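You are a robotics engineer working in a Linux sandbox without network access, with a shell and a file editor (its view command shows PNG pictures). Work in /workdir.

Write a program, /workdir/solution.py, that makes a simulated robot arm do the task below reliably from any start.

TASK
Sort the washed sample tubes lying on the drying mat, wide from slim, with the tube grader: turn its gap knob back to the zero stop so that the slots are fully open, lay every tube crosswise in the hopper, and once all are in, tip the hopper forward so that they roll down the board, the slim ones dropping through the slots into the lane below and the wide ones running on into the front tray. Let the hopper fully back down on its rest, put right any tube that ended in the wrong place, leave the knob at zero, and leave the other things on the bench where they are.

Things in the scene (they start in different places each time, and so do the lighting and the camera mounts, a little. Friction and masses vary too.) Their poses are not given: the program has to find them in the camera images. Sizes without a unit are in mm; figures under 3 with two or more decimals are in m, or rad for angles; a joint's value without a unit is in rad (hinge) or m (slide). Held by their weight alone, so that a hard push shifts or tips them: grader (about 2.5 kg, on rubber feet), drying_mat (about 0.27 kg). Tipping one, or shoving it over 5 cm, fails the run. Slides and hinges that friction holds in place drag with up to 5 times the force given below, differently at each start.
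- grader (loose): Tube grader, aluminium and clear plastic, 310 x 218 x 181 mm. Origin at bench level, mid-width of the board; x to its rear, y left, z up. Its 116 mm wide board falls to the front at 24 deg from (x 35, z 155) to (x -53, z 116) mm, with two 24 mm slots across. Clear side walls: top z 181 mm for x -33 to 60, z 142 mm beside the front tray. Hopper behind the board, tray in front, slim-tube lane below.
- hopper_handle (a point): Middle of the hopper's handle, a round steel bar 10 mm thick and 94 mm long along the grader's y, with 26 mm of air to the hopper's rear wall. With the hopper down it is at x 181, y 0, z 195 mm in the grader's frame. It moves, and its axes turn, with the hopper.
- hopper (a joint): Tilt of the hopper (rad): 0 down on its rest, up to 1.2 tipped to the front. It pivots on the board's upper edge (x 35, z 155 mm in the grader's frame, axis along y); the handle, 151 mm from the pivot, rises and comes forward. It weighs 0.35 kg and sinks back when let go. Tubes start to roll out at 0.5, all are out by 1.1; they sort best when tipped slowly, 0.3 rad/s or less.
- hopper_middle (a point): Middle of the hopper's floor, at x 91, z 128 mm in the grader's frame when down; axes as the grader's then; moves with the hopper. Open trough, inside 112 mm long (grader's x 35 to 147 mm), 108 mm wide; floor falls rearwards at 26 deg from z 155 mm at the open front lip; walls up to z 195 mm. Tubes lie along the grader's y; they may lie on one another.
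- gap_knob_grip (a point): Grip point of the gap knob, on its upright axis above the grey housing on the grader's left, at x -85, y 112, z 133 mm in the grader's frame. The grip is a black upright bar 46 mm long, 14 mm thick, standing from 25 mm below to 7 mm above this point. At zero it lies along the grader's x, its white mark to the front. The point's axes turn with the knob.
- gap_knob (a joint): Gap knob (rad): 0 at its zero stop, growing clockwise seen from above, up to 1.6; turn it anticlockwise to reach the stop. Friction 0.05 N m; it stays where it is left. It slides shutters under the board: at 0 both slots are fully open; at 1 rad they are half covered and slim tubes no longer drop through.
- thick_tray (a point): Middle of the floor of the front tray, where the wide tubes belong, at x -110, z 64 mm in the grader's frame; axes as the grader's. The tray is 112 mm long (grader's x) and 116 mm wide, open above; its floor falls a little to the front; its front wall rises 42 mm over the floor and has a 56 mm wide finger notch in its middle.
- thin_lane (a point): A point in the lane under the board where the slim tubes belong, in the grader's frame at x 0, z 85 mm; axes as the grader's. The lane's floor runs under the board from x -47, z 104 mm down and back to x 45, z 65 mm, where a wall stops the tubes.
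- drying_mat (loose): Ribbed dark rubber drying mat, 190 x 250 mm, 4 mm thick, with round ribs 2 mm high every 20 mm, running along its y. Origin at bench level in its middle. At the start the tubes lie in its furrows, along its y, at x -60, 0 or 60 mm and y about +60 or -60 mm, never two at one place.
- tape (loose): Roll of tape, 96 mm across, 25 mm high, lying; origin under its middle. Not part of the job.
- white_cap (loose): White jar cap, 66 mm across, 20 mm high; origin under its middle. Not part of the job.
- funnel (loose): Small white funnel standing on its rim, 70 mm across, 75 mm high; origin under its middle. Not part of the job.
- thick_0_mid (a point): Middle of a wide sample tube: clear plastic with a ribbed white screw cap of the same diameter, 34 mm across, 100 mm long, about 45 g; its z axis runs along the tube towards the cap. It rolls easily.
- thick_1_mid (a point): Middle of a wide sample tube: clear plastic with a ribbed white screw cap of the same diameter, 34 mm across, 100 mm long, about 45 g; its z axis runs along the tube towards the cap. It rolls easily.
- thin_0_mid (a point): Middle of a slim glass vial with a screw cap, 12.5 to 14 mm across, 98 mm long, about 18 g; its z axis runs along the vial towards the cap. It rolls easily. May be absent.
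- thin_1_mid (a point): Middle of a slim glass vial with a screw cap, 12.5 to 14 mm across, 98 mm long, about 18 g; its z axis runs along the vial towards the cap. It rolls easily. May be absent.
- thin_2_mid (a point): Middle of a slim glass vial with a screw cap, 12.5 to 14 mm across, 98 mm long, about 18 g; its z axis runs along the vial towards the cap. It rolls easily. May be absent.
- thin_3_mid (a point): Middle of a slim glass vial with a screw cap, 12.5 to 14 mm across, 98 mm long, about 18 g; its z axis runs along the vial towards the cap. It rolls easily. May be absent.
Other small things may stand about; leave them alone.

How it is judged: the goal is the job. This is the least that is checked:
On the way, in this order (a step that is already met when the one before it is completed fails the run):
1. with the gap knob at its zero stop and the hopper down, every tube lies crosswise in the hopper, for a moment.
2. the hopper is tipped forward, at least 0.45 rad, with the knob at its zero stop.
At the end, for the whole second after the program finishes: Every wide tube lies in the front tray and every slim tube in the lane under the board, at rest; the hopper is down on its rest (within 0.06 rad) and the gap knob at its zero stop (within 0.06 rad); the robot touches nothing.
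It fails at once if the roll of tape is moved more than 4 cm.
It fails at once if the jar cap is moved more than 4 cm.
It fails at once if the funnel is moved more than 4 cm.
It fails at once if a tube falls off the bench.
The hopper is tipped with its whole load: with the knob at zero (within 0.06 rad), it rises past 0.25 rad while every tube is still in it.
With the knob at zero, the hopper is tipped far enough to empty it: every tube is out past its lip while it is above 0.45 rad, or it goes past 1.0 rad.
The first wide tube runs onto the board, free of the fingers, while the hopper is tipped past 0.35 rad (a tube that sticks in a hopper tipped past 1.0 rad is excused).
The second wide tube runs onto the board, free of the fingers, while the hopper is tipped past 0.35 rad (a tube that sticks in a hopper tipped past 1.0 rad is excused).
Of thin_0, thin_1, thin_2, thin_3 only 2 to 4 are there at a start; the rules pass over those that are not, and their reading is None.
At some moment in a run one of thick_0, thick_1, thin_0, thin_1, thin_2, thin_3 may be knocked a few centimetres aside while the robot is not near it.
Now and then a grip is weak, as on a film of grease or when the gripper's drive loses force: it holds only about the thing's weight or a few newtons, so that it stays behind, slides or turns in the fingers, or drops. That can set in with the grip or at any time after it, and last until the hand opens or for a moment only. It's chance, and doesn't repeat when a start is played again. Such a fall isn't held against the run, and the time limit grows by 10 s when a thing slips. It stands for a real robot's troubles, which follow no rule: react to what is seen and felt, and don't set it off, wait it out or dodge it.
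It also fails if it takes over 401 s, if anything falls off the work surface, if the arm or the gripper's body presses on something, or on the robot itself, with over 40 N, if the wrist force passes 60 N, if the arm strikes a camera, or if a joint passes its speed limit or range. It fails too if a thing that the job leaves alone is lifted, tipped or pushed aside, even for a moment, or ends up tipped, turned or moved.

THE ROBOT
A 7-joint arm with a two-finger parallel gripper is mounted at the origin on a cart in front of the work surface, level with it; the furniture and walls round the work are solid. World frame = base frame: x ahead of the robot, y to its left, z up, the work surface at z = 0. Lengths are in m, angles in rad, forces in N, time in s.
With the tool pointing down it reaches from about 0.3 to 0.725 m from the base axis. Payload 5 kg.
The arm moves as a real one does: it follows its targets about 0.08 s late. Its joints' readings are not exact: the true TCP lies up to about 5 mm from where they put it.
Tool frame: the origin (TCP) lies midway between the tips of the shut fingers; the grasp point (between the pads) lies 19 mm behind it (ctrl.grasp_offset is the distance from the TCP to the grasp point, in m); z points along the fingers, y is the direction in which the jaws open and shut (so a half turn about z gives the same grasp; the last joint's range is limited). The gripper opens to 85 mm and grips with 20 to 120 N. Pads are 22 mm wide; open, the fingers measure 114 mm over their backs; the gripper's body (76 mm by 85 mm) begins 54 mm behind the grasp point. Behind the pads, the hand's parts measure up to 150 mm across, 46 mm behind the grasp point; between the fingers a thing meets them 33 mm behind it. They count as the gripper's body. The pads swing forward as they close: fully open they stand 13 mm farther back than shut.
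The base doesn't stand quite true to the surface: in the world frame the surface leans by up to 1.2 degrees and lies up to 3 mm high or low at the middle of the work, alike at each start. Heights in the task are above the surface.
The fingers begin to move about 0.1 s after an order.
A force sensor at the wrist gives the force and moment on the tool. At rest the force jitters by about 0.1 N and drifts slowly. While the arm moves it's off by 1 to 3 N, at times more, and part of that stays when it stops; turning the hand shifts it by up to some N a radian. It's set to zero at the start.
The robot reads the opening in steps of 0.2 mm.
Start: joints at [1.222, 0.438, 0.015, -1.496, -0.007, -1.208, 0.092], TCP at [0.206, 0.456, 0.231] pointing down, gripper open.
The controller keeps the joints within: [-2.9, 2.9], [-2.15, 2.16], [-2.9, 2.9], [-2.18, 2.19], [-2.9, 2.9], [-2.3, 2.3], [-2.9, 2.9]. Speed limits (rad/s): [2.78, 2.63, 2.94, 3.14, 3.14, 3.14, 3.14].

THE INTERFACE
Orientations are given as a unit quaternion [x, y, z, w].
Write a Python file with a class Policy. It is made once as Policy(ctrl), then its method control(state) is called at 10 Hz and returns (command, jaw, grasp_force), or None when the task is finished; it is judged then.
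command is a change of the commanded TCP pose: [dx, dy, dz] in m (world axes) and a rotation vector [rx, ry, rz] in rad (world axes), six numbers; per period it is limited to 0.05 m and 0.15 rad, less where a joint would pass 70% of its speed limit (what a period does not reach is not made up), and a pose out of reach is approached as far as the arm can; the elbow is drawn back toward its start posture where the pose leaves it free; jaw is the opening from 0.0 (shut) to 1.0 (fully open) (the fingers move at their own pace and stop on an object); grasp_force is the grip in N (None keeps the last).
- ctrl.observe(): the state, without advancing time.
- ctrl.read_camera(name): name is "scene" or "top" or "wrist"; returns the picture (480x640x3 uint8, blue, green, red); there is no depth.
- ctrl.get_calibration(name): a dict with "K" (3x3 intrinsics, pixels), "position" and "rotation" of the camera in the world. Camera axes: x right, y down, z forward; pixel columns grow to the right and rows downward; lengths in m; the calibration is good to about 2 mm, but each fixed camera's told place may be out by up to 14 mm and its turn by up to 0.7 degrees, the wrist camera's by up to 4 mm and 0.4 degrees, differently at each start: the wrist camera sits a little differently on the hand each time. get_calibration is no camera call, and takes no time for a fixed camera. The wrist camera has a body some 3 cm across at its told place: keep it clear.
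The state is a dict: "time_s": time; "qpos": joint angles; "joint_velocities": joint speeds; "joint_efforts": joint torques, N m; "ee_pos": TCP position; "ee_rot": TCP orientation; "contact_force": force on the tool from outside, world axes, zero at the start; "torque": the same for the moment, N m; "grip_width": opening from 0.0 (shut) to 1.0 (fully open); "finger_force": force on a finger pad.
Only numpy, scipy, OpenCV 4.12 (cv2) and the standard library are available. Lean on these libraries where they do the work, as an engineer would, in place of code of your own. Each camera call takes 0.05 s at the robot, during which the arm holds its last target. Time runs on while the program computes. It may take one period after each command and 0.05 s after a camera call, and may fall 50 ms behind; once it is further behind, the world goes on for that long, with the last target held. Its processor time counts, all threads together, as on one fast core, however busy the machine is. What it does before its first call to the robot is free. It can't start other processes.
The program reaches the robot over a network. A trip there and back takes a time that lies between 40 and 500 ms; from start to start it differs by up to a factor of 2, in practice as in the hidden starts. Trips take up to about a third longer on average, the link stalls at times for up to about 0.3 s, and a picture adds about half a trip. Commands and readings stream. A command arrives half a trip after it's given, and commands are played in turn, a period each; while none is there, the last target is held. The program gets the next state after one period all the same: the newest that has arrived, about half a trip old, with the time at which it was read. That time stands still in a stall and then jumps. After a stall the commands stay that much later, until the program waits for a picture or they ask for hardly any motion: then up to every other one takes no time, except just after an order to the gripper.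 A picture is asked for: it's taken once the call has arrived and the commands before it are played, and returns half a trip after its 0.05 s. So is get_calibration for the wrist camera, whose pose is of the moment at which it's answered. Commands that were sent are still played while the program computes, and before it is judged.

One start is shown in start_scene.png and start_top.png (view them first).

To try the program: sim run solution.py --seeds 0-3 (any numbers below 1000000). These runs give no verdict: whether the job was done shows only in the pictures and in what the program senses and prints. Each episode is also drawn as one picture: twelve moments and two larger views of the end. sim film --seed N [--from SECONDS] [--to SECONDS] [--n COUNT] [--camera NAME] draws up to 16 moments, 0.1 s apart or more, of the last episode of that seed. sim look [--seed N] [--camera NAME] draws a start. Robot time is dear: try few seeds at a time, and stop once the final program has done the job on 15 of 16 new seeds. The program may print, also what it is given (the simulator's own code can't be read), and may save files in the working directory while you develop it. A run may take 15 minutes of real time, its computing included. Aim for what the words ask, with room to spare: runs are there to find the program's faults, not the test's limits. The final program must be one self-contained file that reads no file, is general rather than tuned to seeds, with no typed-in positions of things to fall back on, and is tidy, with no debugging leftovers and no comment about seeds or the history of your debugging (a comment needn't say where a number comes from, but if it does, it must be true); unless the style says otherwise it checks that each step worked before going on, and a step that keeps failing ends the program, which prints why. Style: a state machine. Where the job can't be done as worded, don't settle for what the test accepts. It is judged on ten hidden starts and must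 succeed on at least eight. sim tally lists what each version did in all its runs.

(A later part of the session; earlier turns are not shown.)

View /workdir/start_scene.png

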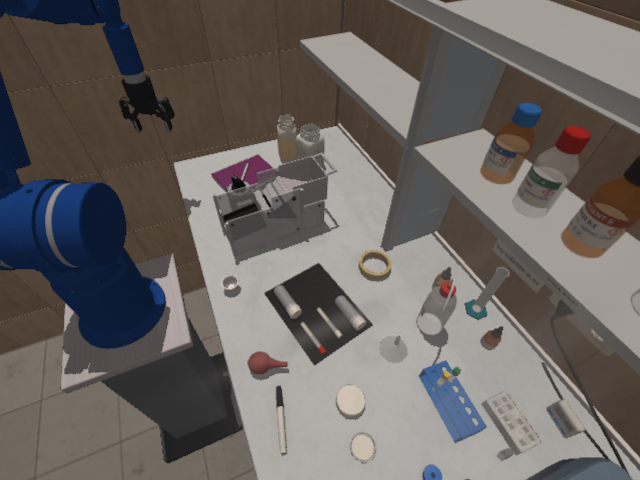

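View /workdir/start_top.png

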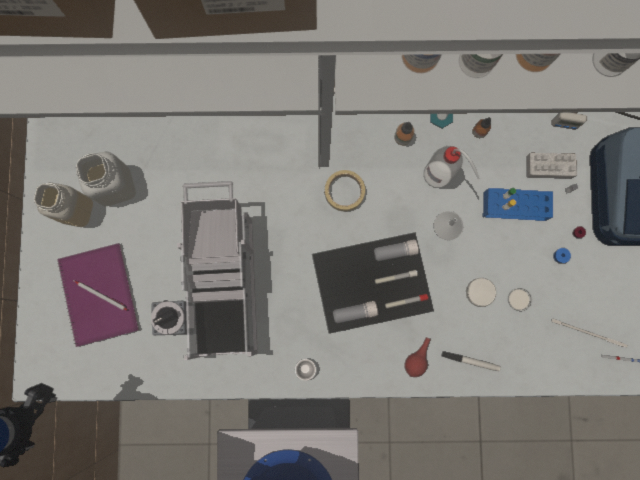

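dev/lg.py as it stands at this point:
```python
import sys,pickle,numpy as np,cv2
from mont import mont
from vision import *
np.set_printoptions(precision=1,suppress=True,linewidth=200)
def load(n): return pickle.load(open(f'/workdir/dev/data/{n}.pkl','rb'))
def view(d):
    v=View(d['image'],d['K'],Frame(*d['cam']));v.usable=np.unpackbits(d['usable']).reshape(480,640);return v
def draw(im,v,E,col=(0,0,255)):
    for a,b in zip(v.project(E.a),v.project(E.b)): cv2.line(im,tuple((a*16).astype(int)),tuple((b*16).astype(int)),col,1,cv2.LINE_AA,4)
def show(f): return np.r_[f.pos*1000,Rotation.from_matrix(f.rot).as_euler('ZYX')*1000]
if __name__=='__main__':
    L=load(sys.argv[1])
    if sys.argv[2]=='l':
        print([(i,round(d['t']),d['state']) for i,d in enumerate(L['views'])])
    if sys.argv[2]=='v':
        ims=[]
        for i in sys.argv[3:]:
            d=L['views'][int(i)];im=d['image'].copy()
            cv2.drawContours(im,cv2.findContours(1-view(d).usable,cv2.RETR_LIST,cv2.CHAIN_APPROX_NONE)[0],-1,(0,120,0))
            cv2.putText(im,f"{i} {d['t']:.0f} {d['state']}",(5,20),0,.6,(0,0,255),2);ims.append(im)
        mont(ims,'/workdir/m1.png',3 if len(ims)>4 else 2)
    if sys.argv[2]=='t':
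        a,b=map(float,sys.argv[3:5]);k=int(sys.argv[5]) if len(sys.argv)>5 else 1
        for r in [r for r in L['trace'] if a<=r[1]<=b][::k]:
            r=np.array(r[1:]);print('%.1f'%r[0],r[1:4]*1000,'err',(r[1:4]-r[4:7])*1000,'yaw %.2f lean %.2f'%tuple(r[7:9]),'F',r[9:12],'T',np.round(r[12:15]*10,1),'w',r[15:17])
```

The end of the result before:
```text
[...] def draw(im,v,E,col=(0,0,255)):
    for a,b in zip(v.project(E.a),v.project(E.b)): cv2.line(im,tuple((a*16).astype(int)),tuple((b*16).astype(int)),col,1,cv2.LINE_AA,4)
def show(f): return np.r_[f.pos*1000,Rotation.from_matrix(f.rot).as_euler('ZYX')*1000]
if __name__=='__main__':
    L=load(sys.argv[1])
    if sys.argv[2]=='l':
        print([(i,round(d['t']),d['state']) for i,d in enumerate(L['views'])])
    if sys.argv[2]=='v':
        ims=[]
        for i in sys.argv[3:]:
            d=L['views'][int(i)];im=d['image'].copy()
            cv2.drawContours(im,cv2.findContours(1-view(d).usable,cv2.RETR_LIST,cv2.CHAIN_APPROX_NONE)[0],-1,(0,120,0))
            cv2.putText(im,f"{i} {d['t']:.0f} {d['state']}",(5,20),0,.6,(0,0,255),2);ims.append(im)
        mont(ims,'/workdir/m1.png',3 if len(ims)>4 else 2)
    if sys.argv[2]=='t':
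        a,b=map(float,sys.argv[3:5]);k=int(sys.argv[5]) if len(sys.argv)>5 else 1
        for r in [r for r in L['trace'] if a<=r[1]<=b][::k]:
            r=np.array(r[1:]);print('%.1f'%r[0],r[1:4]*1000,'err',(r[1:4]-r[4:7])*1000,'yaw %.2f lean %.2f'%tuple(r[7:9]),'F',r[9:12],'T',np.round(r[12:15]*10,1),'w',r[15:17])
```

```bash
cd /workdir/dev; ls data; python3 lg.py 06bcd82b l; python3 lg.py 06bcd82b t 164 180 2
```

```text
0214616a.pkl
06bcd82b.pkl
4d30f55e.pkl
62e2c069.pkl
73b912c0.pkl
9b27d397.pkl
a2.pkl
a4.pkl
a8.pkl
bench5.pkl
bench6.pkl
e240d337.pkl
nk1.pkl
p2_628384.pkl
[(0, 0, 'SURVEY'), (1, 6, 'FIND_GRADER'), (2, 8, 'VIEW_EMPTY'), (3, 11, 'CHOOSE_TUBE'), (4, 15, 'AIM'), (5, 20, 'TAKE_TUBE'), (6, 24, 'LOAD_TUBE'), (7, 31, 'CHECK_LOAD'), (8, 34, 'CHOOSE_TUBE'), (9, 37, 'AIM'), (10, 43, 'TAKE_TUBE'), (11, 48, 'LOAD_TUBE'), (12, 55, 'CHECK_LOAD'), (13, 58, 'CHOOSE_TUBE'), (14, 61, 'AIM'), (15, 66, 'TAKE_TUBE'), (16, 72, 'LOAD_TUBE'), (17, 78, 'CHECK_LOAD'), (18, 81, 'CHOOSE_TUBE'), (19, 84, 'AIM'), (20, 90, 'TAKE_TUBE'), (21, 93, 'CHECK_GRIP'), (22, 97, 'LOAD_TUBE'), (23, 103, 'CHECK_LOAD'), (24, 107, 'CHOOSE_TUBE'), (25, 136, 'CHECK_KNOB'), (26, 149, 'CHECK_KNOB'), (27, 153, 'VIEW_EMPTY'), (28, 155, 'INSPECT'), (29, 157, 'INSPECT'), (30, 159, 'CLEAR_TRAY'), (31, 185, 'CHOOSE_TUBE'), (32, 189, 'CLEAR_TRAY')]
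164.1 [367.3 164.3  99.8] err [-0.2  0.1  1.5] yaw 1.71 lean 0.16 F [-0.2  0.4  0.2] T [-0.1  1.   0.1] w [85.1  0. ]
164.3 [367.1 164.1  99.4] err [-0.5 -0.   1.4] yaw 1.71 lean 0.16 F [0.  0.4 0.7] T [ 0.   1.1 -0. ] w [85.1  0. ]
164.5 [367.6 164.4  99.1] err [-0.   0.3  1.5] yaw 1.71 lean 0.16 F [-0.2  0.5  0.5] T [-0.2  0.9  0.2] w [85.1  0. ]
164.7 [367.7 164.4  98.7] err [-0.   0.2  1.5] yaw 1.71 lean 0.16 F [-0.2  0.7  0.5] T [-0.1  1.1  0.2] w [85.1  0. ]
164.8 [367.7 164.5  98.5] err [-0.   0.3  1.7] yaw 1.71 lean 0.16 F [-0.2  0.9  0.5] T [-0.2  1.2  0.1] w [85.1  0. ]
165.1 [367.8 164.5  98. ] err [0.  0.3 1.5] yaw 1.71 lean 0.16 F [0.4 0.4 0.6] T [-0.1  0.9 -0.1] w [85.1  0. ]
165.3 [367.8 164.5  97.5] err [-0.   0.3  1.5] yaw 1.71 lean 0.16 F [0.  0.5 0.3] T [-0.1  1.  -0. ] w [85.1  0. ]
165.5 [367.9 164.5  97.2] err [0.  0.3 1.6] yaw 1.71 lean 0.16 F [-0.2  0.6  0.6] T [-0.2  1.1  0.1] w [85.1  0. ]
165.7 [368.  164.5  96.8] err [0.  0.3 1.6] yaw 1.71 lean 0.16 F [-0.2  0.5  0.7] T [-0.1  1.  -0. ] w [85.1  0. ]
165.9 [368.1 164.6  96.4] err [0.  0.3 1.5] yaw 1.71 lean 0.16 F [0.3 0.4 0.5] T [-0.1  1.1 -0. ] w [85.1  0. ]
166.1 [368.1 164.6  96. ] err [0.  0.3 1.5] yaw 1.71 lean 0.16 F [-0.1  0.8  0.4] T [-0.   1.1  0.1] w [85.1  0. ]
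166.3 [368.2 164.6  95.7] err [0.  0.3 1.6] yaw 1.71 lean 0.16 F [0.1 0.6 0.5] T [-0.   1.1 -0. ] w [85.1  0. ]
166.5 [368.3 164.6  95.2] err [0.  0.3 1.6] yaw 1.71 lean 0.16 F [-0.3  0.7 -0. ] T [-0.2  1.   0.1] w [85.1  0. ]
166.7 [368.3 164.6  94.8] err [0.  0.3 1.5] yaw 1.71 lean 0.16 F [0.3 0.5 0.5] T [-0.1  1.   0. ] w [85.1  0. ]
166.9 [368.4 164.6  94.4] err [0.  0.3 1.5] yaw 1.71 lean 0.16 F [0.  0.4 0.2] T [-0.   1.1 -0.1] w [85.1  0. ]
167.1 [368.4 164.6  94. ] err [0.  0.3 1.5] yaw 1.71 lean 0.16 F [-0.1  0.7  0. ] T [-0.1  1.  -0.1] w [85.1  0. ]
167.3 [368.5 164.7  93.6] err [0.  0.3 1.5] yaw 1.71 lean 0.16 F [0.2 0.6 0.1] T [-0.1  1.  -0. ] w [85.1  0. ]
167.5 [368.6 164.7  93.2] err [0.  0.3 1.5] yaw 1.71 lean 0.16 F [0.5 0.7 0.1] T [-0.2  1.  -0.1] w [85.1  0. ]
167.7 [368.6 164.7  92.9] err [0.  0.3 1.5] yaw 1.71 lean 0.16 F [0.5 0.7 0.1] T [-0.2  0.9 -0. ] w [85.1  0. ]
167.9 [368.7 164.7  92.4] err [0.  0.3 1.5] yaw 1.71 lean 0.16 F [0.6 0.8 0.2] T [-0.2  1.1  0. ] w [85.1  0. ]
168.1 [368.8 164.7  92.1] err [0.  0.3 1.5] yaw 1.71 lean 0.16 F [0.4 0.8 0. ] T [-0.1  1.   0. ] w [85.1  0. ]
168.3 [368.8 164.7  91.7] err [0.  0.3 1.6] yaw 1.71 lean 0.16 F [0.2 0.6 0.1] T [-0.   1.1 -0. ] w [85.1  0. ]
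168.5 [368.9 164.8  91.3] err [0.  0.3 1.5] yaw 1.71 lean 0.16 F [0.1 0.6 0.6] T [-0.1  1.1 -0. ] w [85.1  0. ]
168.7 [368.9 164.7  90.9] err [0.  0.3 1.5] yaw 1.71 lean 0.16 F [0.1 0.4 0.5] T [-0.   1.1  0. ] w [85.1  0. ]
168.8 [369.  164.8  90.6] err [-0.   0.3  1.6] yaw 1.71 lean 0.16 F [0.  0.5 0.4] T [ 0.  1. -0.] w [85.1  0. ]
169.1 [369.1 164.8  90.2] err [0.  0.3 1.6] yaw 1.71 lean 0.16 F [0.2 0.3 0.4] T [ 0.1  1.2 -0.1] w [85.1  0. ]
169.3 [369.1 164.8  89.7] err [0.  0.3 1.6] yaw 1.71 lean 0.16 F [0.4 0.5 0.6] T [-0.1  0.9  0. ] w [85.1  0. ]
169.5 [369.2 164.8  89.1] err [0.1 0.3 1.3] yaw 1.71 lean 0.16 F [0.6 0.7 0.4] T [-0.   1.  -0.1] w [85.1  0. ]
169.7 [369.3 164.8  88.7] err [0.  0.3 1.3] yaw 1.71 lean 0.16 F [0.6 0.4 0.7] T [-0.1  1.1 -0.1] w [85.1  0. ]
169.9 [369.3 164.8  88.4] err [0.  0.3 1.4] yaw 1.71 lean 0.16 F [0.3 0.4 0.7] T [0.  0.9 0. ] w [85.1  0. ]
170.1 [369.4 164.8  87.9] err [0.  0.3 1.3] yaw 1.71 lean 0.16 F [0.2 0.3 0.7] T [ 0.   1.  -0.1] w [85.1  0. ]
170.3 [369.5 164.9  87.5] err [0.  0.3 1.3] yaw 1.71 lean 0.16 F [0.3 0.3 0.4] T [-0.   1.  -0.1] w [85.1  0. ]
170.4 [369.5 164.9  87.3] err [0.  0.3 1.5] yaw 1.71 lean 0.16 F [0.5 0.2 0.7] T [-0.   1.2 -0. ] w [85.1  0. ]
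170.7 [369.6 164.9  86.8] err [0.  0.3 1.3] yaw 1.71 lean 0.16 F [0.2 0.8 0.5] T [-0.1  1.   0.1] w [85.1  0. ]
170.9 [369.7 164.9  86.4] err [0.  0.3 1.3] yaw 1.71 lean 0.16 F [0.3 0.3 0.6] T [-0.   0.9 -0.1] w [85.1  0. ]
171.1 [369.7 164.9  86. ] err [0.  0.3 1.3] yaw 1.71 lean 0.16 F [0.5 0.4 0.6] T [ 0.   1.  -0.2] w [85.1  0. ]
171.3 [369.8 165.   85.6] err [0.  0.3 1.4] yaw 1.71 lean 0.16 F [0.2 0.7 0.7] T [-0.2  1.1 -0.1] w [85.1  0. ]
171.5 [369.8 165.   85.2] err [0.  0.3 1.4] yaw 1.71 lean 0.16 F [0.4 0.4 0.6] T [-0.1  1.   0. ] w [85.1  0. ]
171.7 [369.9 165.   84.8] err [0.  0.3 1.3] yaw 1.71 lean 0.16 F [0.3 0.7 0.7] T [-0.1  1.1  0. ] w [85.1  0. ]
171.9 [369.9 165.1  84.4] err [0.  0.4 1.4] yaw 1.71 lean 0.16 F [0.3 0.4 0.6] T [-0.  1. -0.] w [85.1  0. ]
172.1 [370.  165.1  84. ] err [0.  0.4 1.3] yaw 1.71 lean 0.16 F [0.4 0.5 0.9] T [-0.1  1.  -0. ] w [85.1  0. ]
172.3 [370.1 165.1  83.7] err [0.  0.4 1.4] yaw 1.71 lean 0.16 F [0.1 0.4 0.7] T [-0.   1.   0.1] w [85.1  0. ]
172.5 [370.1 165.2  83.3] err [0.  0.5 1.4] yaw 1.71 lean 0.16 F [0.1 0.6 0.7] T [-0.1  1.1  0. ] w [85.1  0. ]
172.7 [370.2 165.3  82.9] err [0.  0.5 1.4] yaw 1.71 lean 0.16 F [0.3 0.6 0.6] T [-0.1  1.1 -0. ] w [85.1  0. ]
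172.9 [370.2 165.3  82.6] err [-0.   0.6  1.5] yaw 1.71 lean 0.16 F [0.1 0.5 0.4] T [-0.1  1.1 -0.1] w [85.1  0. ]
173.1 [370.3 165.4  82.2] err [-0.   0.6  1.5] yaw 1.71 lean 0.16 F [-0.1  0.5  0.4] T [-0.1  1.2 -0.1] w [85.1  0. ]
173.3 [370.4 165.5  81.8] err [-0.   0.7  1.5] yaw 1.71 lean 0.16 F [-0.2  0.5  0.9] T [-0.   1.3 -0.1] w [85.1  0. ]
173.5 [370.4 165.5  81.2] err [-0.   0.7  1.3] yaw 1.71 lean 0.16 F [-0.   0.4  0.8] T [-0.  1.  0.] w [85.1  0. ]
173.7 [370.5 165.6  81. ] err [0.  0.8 1.4] yaw 1.71 lean 0.16 F [0.2 0.5 0.8] T [-0.1  1.2 -0.1] w [85.1  0. ]
173.9 [370.5 165.7  80.7] err [-0.   0.9  1.5] yaw 1.71 lean 0.16 F [0.3 0.6 0.6] T [-0.1  1.1  0.1] w [85.1  0. ]
174.1 [370.7 165.6  80.2] err [0.  0.8 1.4] yaw 1.71 lean 0.16 F [0.4 0.2 0.6] T [-0.  1. -0.] w [85.1  0. ]
174.3 [371.  165.2  79.8] err [0.3 0.3 1.5] yaw 1.71 lean 0.16 F [0.3 0.6 0.6] T [ 0.2  1.  -0. ] w [85.1  0. ]
174.5 [371.  165.2  79.4] err [0.3 0.3 1.4] yaw 1.71 lean 0.16 F [-0.   0.7  0.4] T [-0.   1.1 -0. ] w [85.1  0. ]
174.7 [371.1 165.3  79. ] err [0.3 0.4 1.5] yaw 1.71 lean 0.16 F [-0.   0.6  0.5] T [-0.2  1.  -0.1] w [85.1  0. ]
174.8 [371.1 165.3  78.9] err [0.2 0.4 1.7] yaw 1.71 lean 0.16 F [0.2 0.9 0.3] T [-0.2  1.  -0. ] w [85.1  0. ]
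175.1 [371.2 165.4  78.3] err [0.3 0.5 1.3] yaw 1.71 lean 0.16 F [0.1 0.6 0.4] T [-0.   1.2 -0.1] w [85.1  0. ]
175.3 [371.5 165.1  78. ] err [0.6 0.2 1.1] yaw 1.71 lean 0.16 F [0.3 0.6 0.3] T [-0.2  1.1 -0.1] w [85.1  0. ]
175.5 [371.5 165.1  77.7] err [0.6 0.2 0.7] yaw 1.71 lean 0.16 F [0.2 0.9 0.2] T [-0.1  1.   0.1] w [85.1  0. ]
175.7 [371.4 165.1  77.6] err [0.5 0.2 0.6] yaw 1.71 lean 0.16 F [0.1 0.9 0.4] T [-0.1  1.  -0. ] w [85.1  0. ]
175.9 [371.4 165.1  77.6] err [0.5 0.2 0.6] yaw 1.71 lean 0.16 F [0.1 0.9 0.2] T [-0.1  1.   0. ] w [74.  0.]
176.1 [372.4 165.6  77.8] err [1.4 0.7 0.8] yaw 1.71 lean 0.16 F [ 3.6  0.4 10.8] T [-0.7 -6.6 -0.2] w [65.8 41.8]
176.3 [372.3 165.6  77.8] err [ 1.8  0.8 -1.6] yaw 1.71 lean 0.16 F [ 3.6  0.6 11. ] T [-0.  -6.4 -0.3] w [65.8 41.8]
176.5 [372.3 165.6  77.8] err [  4.6   1.4 -18.7] yaw 1.71 lean 0.16 F [ 3.6  0.6 10.6] T [ 0.3 -6.5 -0.3] w [65.8 41.8]
176.7 [372.5 165.4  77.9] err [  7.8   1.9 -38.1] yaw 1.71 lean 0.16 F [ 3.7  4.8 10. ] T [ 8.3 -6.6 -0.1] w [65.6 42.2]
176.9 [373.5 164.9  85.1] err [ 10.3   1.7 -40.7] yaw 1.71 lean 0.16 F [14.7  8.7 30. ] T [ 17.6 -37.2   1.5] w [59.7 38.4]
177.1 [364.  161.  105.4] err [  0.9  -2.2 -24. ] yaw 1.71 lean 0.16 F [-0.4  0.7  0.1] T [-0.2  1.2 -0.1] w [27.1  0. ]
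177.3 [364.  162.8 121.4] err [  0.9  -0.4 -26.1] yaw 1.71 lean 0.16 F [1.8 1.1 1.6] T [-0.1  1.   0. ] w [1.8 0. ]
177.5 [363.1 163.6 126.7] err [  0.    0.4 -53.7] yaw 1.71 lean 0.16 F [0.4 0.8 0.1] T [-0.1  1.2 -0. ] w [0. 0.]
177.7 [362.  162.5 133.1] err [ -1.1  -0.7 -80.1] yaw 1.71 lean 0.16 F [ 0.7 -0.3 -1.1] T [-0.1  1.1  0. ] w [0. 0.]
177.8 [362.6 162.5 155.1] err [ -0.5  -0.7 -76.3] yaw 1.71 lean 0.16 F [ 0.1  0.7 -0.5] T [-0.1  1.   0. ] w [0. 0.]
178.1 [363.6 163.6 203.4] err [  0.5   0.4 -31.6] yaw 1.71 lean 0.16 F [-0.2  0.6  0.4] T [-0.   1.1 -0.2] w [0. 0.]
178.3 [364.3 163.5 227.3] err [-0.5  4.9 -7.7] yaw 1.71 lean 0.16 F [0.  0.3 1. ] T [ 0.1  1.1 -0.1] w [0. 0.]
178.5 [363.6 161.6 235.6] err [-9.6 26.1  0.4] yaw 1.70 lean 0.15 F [0.4 0.  0.6] T [-0.2  1.   0. ] w [0. 0.]
178.7 [363.2 162.3 235. ] err [-25.   68.4  -0.6] yaw 1.68 lean 0.13 F [0.6 1.2 0.1] T [ 0.2  1.1 -0.1] w [0. 0.]
178.9 [368.9 149.  236.2] err [-36.1 101.3   0.1] yaw 1.66 lean 0.11 F [-0.4  0.8  0.8] T [0.2 1.3 0.2] w [0. 0.]
179.1 [380.9 120.6 239.6] err [-40.9 119.1   3.1] yaw 1.64 lean 0.09 F [-1.1  1.8  0.8] T [ 0.4  1.1 -0.1] w [0. 0.]
179.3 [396.7  77.2 240.2] err [-41.9 121.8   3.3] yaw 1.61 lean 0.07 F [-0.4  1.2  0.6] T [-0.2  0.9  0. ] w [0. 0.]
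179.5 [415.9  23.9 240.5] err [-39.5 114.8   3.3] yaw 1.59 lean 0.05 F [-1.7  2.7  0.4] T [0.1 0.7 0.1] w [0. 0.]
179.7 [433.  -31.  241.9] err [-39.1 105.8   4.3] yaw 1.57 lean 0.03 F [-1.3  0.6  0.9] T [-0.1  0.6 -0. ] w [0. 0.]
179.9 [449.6 -76.9 242.5] err [-37.4 100.5  10.5] yaw 1.55 lean 0.01 F [0.7 0.9 0.3] T [ 0.1  0.3 -0.1] w [0. 0.]
```

```bash
cd /workdir/dev; python3 lg.py 06bcd82b t 175.8 177.4 1; python3 lg.py 06bcd82b v 30 32; cd ..; sim film --seed 1 --from 175.9 --to 177.4 --n 16 --camera wrist
```

```text
175.8 [371.4 165.1  77.6] err [0.5 0.2 0.6] yaw 1.71 lean 0.16 F [0.1 1.  0.4] T [ 0.1  1.  -0.2] w [85.1  0. ]
175.9 [371.4 165.1  77.6] err [0.5 0.2 0.6] yaw 1.71 lean 0.16 F [0.1 0.9 0.2] T [-0.1  1.   0. ] w [74.  0.]
176.0 [372.3 165.6  77.8] err [1.4 0.7 0.8] yaw 1.71 lean 0.16 F [1.9 0.9 0.4] T [ 0.2  0.  -0. ] w [65.8 46.1]
176.1 [372.4 165.6  77.8] err [1.4 0.7 0.8] yaw 1.71 lean 0.16 F [ 3.6  0.4 10.8] T [-0.7 -6.6 -0.2] w [65.8 41.8]
176.2 [372.4 165.6  77.8] err [1.5 0.7 0.8] yaw 1.71 lean 0.16 F [ 3.9  0.4 10.8] T [-0.5 -6.6 -0.1] w [65.8 41.8]
176.3 [372.3 165.6  77.8] err [ 1.8  0.8 -1.6] yaw 1.71 lean 0.16 F [ 3.6  0.6 11. ] T [-0.  -6.4 -0.3] w [65.8 41.8]
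176.4 [372.4 165.6  77.8] err [ 3.   1.1 -8.9] yaw 1.71 lean 0.16 F [ 3.7  0.7 10.8] T [ 0.2 -6.5 -0.4] w [65.8 41.8]
176.5 [372.3 165.6  77.8] err [  4.6   1.4 -18.7] yaw 1.71 lean 0.16 F [ 3.6  0.6 10.6] T [ 0.3 -6.5 -0.3] w [65.8 41.8]
176.6 [372.4 165.6  77.8] err [  6.1   1.7 -28.4] yaw 1.71 lean 0.16 F [ 3.7  0.6 10.9] T [ 0.3 -6.4 -0.4] w [65.8 41.8]
176.7 [372.5 165.4  77.9] err [  7.8   1.9 -38.1] yaw 1.71 lean 0.16 F [ 3.7  4.8 10. ] T [ 8.3 -6.6 -0.1] w [65.6 42.2]
176.8 [373.8 165.1  79.4] err [ 10.3   1.9 -43.9] yaw 1.71 lean 0.16 F [15.6  8.5 13. ] T [ 16.  -33.5  -0.5] w [64.1 41.2]
176.9 [373.5 164.9  85.1] err [ 10.3   1.7 -40.7] yaw 1.71 lean 0.16 F [14.7  8.7 30. ] T [ 17.6 -37.2   1.5] w [59.7 38.4]
176.9 [373.5 164.9  85.1] err [ 10.3   1.7 -41.3] yaw 1.71 lean 0.16 F [14.7  8.7 30. ] T [ 17.6 -37.2   1.5] w [59.7 38.4]
177.1 [364.  161.  105.4] err [  0.9  -2.2 -24. ] yaw 1.71 lean 0.16 F [-0.4  0.7  0.1] T [-0.2  1.2 -0.1] w [27.1  0. ]
177.2 [363.3 161.5 115. ] err [  0.2  -1.7 -21.2] yaw 1.71 lean 0.16 F [0.4 2.2 0.7] T [-0.2  1.1 -0. ] w [12.4  0. ]
177.3 [364.  162.8 121.4] err [  0.9  -0.4 -26.1] yaw 1.71 lean 0.16 F [1.8 1.1 1.6] T [-0.1  1.   0. ] w [1.8 0. ]
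177.4 [363.9 164.  126.5] err [  0.8   0.8 -36.3] yaw 1.71 lean 0.16 F [0.  0.3 0.7] T [-0.1  1.1 -0. ] w [0. 0.]
picture: /workdir/pics/part_8_1.png
```

View /workdir/pics/part_8_1.png

View /workdir/m1.png

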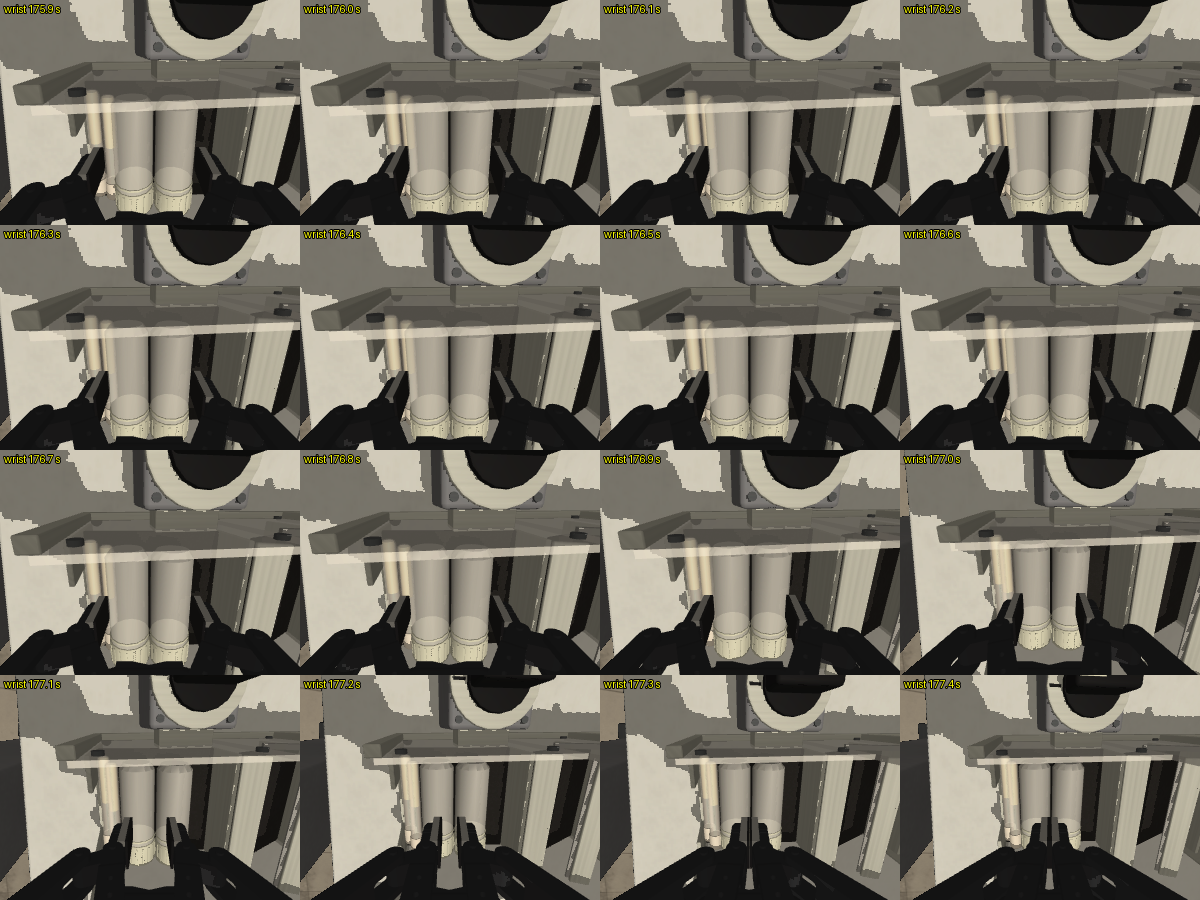

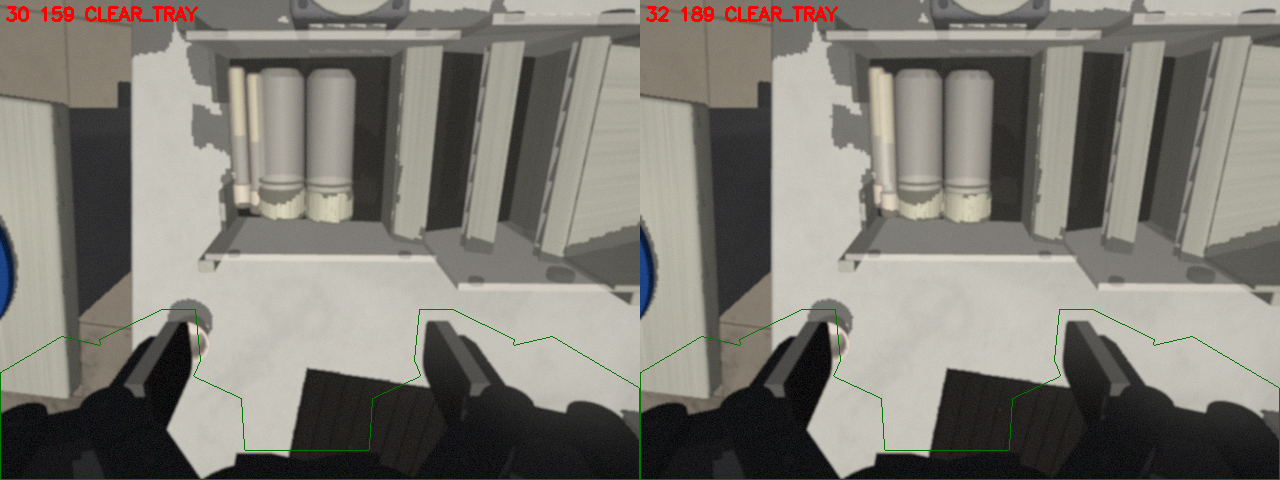

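```bash
cd /workdir/dev; cat > /tmp/g.py <<'E'
import sys; sys.path.insert(0,'/workdir/dev')
from lg import *
for n in ['06bcd82b','a2','a4','a8']:
    L=load(n); d=L['views'][-1]
    G,M=Frame(*d['grader']),Frame(*d['mat'])
    print(n,show(G),show(M), 'tray z',G(TRAY_MIDDLE)*1000)
    for i,d in enumerate(L['views']):
        if d['state'] in('CLEAR_TRAY','INSPECT','FIND_GRADER','VIEW_EMPTY'):
            v=view(d); g,s=fit_rigid(v,GRADER_EDGES,G,(5*MM,5*MM,8*MM,.015,.015,.03),(8,5,3,2)); print('  ',i,d['state'],show(g),round(s,2),g(TRAY_MIDDLE)*1000)
E
python3 /tmp/g.py; python3 lg.py 06bcd82b t 200 206 2
```

```text
06bcd82b [485.4 182.2   8.2 142.8  -5.   11.9] [ 501.  -200.9    3.2  -32.1  -23.5    9.4] tray z [376.3 165.7  71.7]
   1 FIND_GRADER [483.3 180.5   8.3 141.5  -4.9  12. ] 0.75 [374.2 164.2  71.8]
   2 VIEW_EMPTY [484.1 179.9   8.8 136.6  -7.   10. ] 0.66 [374.8 164.2  72. ]
   27 VIEW_EMPTY [485.4 181.4   8.4 141.1  -4.7   5.8] 0.57 [376.2 165.5  71.9]
   28 INSPECT [485.4 181.3   8.3 141.5  -5.    5.7] 0.57 [376.3 165.4  71.8]
   29 INSPECT [488.8 182.    8.7 141.3 -18.5   7.3] 0.34 [378.8 165.9  70.6]
   30 CLEAR_TRAY [488.9 182.2   8.6 142.5 -18.4   7.9] 0.33 [378.9 165.9  70.5]
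   32 CLEAR_TRAY [489.4 182.2   8.8 141.8 -21.3   8.3] 0.33 [379.2 165.9  70.4]
a2 [ 476.2  127.2    5.4 -113.7    0.3   17.8] [ 519.9 -185.7    3.6 -179.7  -21.2   10.7] tray z [366.8 138.5  69.4]
   1 FIND_GRADER [ 476.5  129.1    5.3 -119.7    1.5   18.3] 0.79 [367.2 141.1  69.5]
   4 VIEW_EMPTY [ 476.3  128.7    5.3 -114.4   -1.5   14.3] 0.63 [366.8 140.3  69.1]
a4 [ 495.1  146.7    5.5 -121.5    4.9   16.3] [ 518.8 -203.5    3.1 -126.2  -19.1    9.4] tray z [386.1 158.9  70.1]
   1 FIND_GRADER [ 495.2  145.9    5.5 -115.5    5.1   16.4] 0.73 [386.1 157.5  70.1]
   4 VIEW_EMPTY [ 495.6  146.     6.3 -123.3    2.2   12.6] 0.61 [386.5 158.7  70.5]
a8 [479.8 184.5   6.8  95.3  -7.5  12.6] [ 536.1 -202.7    3.1  -53.3  -21.7    9.2] tray z [369.9 173.2  70. ]
   1 FIND_GRADER [479.  183.6   6.8  88.5  -6.6  12.9] 0.81 [369.1 173.   70.1]
   4 VIEW_EMPTY [478.8 183.7   6.5  91.8  -7.6   7.6] 0.75 [368.8 173.1  69.7]
   36 INSPECT [479.7 183.5   6.6  93.9  -6.6   6.4] 0.71 [369.8 172.8  69.8]
   37 INSPECT [482.3 183.8   9.5  93.8 -20.4   6.4] 0.44 [371.6 172.9  71.2]
200.1 [359.5 163.4  87.2] err [0.  0.3 1.4] yaw 1.71 lean 0.16 F [0.9 0.6 0.4] T [ 0.1  1.  -0.2] w [85.1  0. ]
200.3 [359.6 163.4  86.8] err [0.  0.3 1.4] yaw 1.71 lean 0.16 F [0.7 0.7 0.3] T [-0.   1.  -0.3] w [85.1  0. ]
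200.4 [359.6 163.4  86.5] err [0.  0.3 1.5] yaw 1.71 lean 0.16 F [0.5 0.6 0.3] T [-0.1  1.  -0.1] w [85.1  0. ]
200.7 [359.7 163.5  86. ] err [0.  0.3 1.4] yaw 1.71 lean 0.16 F [0.5 0.5 0. ] T [-0.2  1.1 -0.1] w [85.1  0. ]
200.9 [359.8 163.5  85.6] err [0.  0.3 1.4] yaw 1.71 lean 0.16 F [0.6 0.4 0.4] T [-0.1  1.   0. ] w [85.1  0. ]
201.1 [359.8 163.5  85.1] err [0.  0.3 1.3] yaw 1.71 lean 0.16 F [0.5 0.4 0.2] T [ 0.   1.1 -0.1] w [85.1  0. ]
201.1 [359.8 163.5  85. ] err [-0.   0.3  1.6] yaw 1.71 lean 0.16 F [0.4 0.6 0.5] T [-0.1  1.  -0. ] w [85.1  0. ]
201.3 [359.9 163.5  84.6] err [-0.   0.3  1.6] yaw 1.71 lean 0.16 F [0.5 0.7 0.2] T [-0.   1.1  0.1] w [85.1  0. ]
201.7 [360.  163.7  84.2] err [0.1 0.5 1.6] yaw 1.71 lean 0.16 F [0.2 0.4 0.6] T [-0.1  1.   0.1] w [85.1  0. ]
201.9 [359.9 163.7  83.5] err [-0.1  0.4  1.2] yaw 1.71 lean 0.16 F [0.3 0.7 0.2] T [-0.1  1.  -0. ] w [85.1  0. ]
202.1 [360.  163.8  83.1] err [-0.1  0.5  1.2] yaw 1.71 lean 0.16 F [0.5 0.8 0.2] T [ 0.   1.1 -0. ] w [85.1  0. ]
202.1 [360.  163.8  83. ] err [-0.2  0.5  1.5] yaw 1.71 lean 0.16 F [0.5 0.7 0.3] T [0. 1. 0.] w [85.1  0. ]
202.5 [360.1 164.   82.3] err [-0.1  0.6  1.3] yaw 1.71 lean 0.16 F [0.4 0.7 0. ] T [ 0.1  1.1 -0.2] w [85.1  0. ]
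202.7 [360.4 163.3  82.2] err [0.1 0.  1.5] yaw 1.71 lean 0.16 F [0.3 0.8 0. ] T [-0.2  1.   0. ] w [85.1  0. ]
202.9 [360.5 163.4  81.7] err [0.1 0.  1.4] yaw 1.71 lean 0.16 F [0.1 0.5 0.6] T [0.  1.1 0. ] w [85.1  0. ]
203.1 [360.5 163.5  81.4] err [0.1 0.1 1.5] yaw 1.71 lean 0.16 F [0.3 0.6 0.4] T [-0.   1.  -0.1] w [85.1  0. ]
203.2 [360.5 163.5  81.1] err [0.1 0.1 1.6] yaw 1.71 lean 0.16 F [0.3 0.6 0.6] T [-0.1  1.1  0. ] w [85.1  0. ]
203.5 [360.6 163.6  80.6] err [0.1 0.2 1.5] yaw 1.71 lean 0.16 F [0.5 0.6 0.4] T [ 0.   0.9 -0. ] w [85.1  0. ]
203.7 [360.7 163.7  80.2] err [0.1 0.3 1.5] yaw 1.71 lean 0.16 F [0.4 1.  0.1] T [-0.1  1.1 -0. ] w [85.1  0. ]
203.9 [360.8 163.7  79.8] err [0.1 0.2 1.5] yaw 1.71 lean 0.16 F [0.5 0.8 0.2] T [-0.2  1.   0. ] w [85.1  0. ]
```

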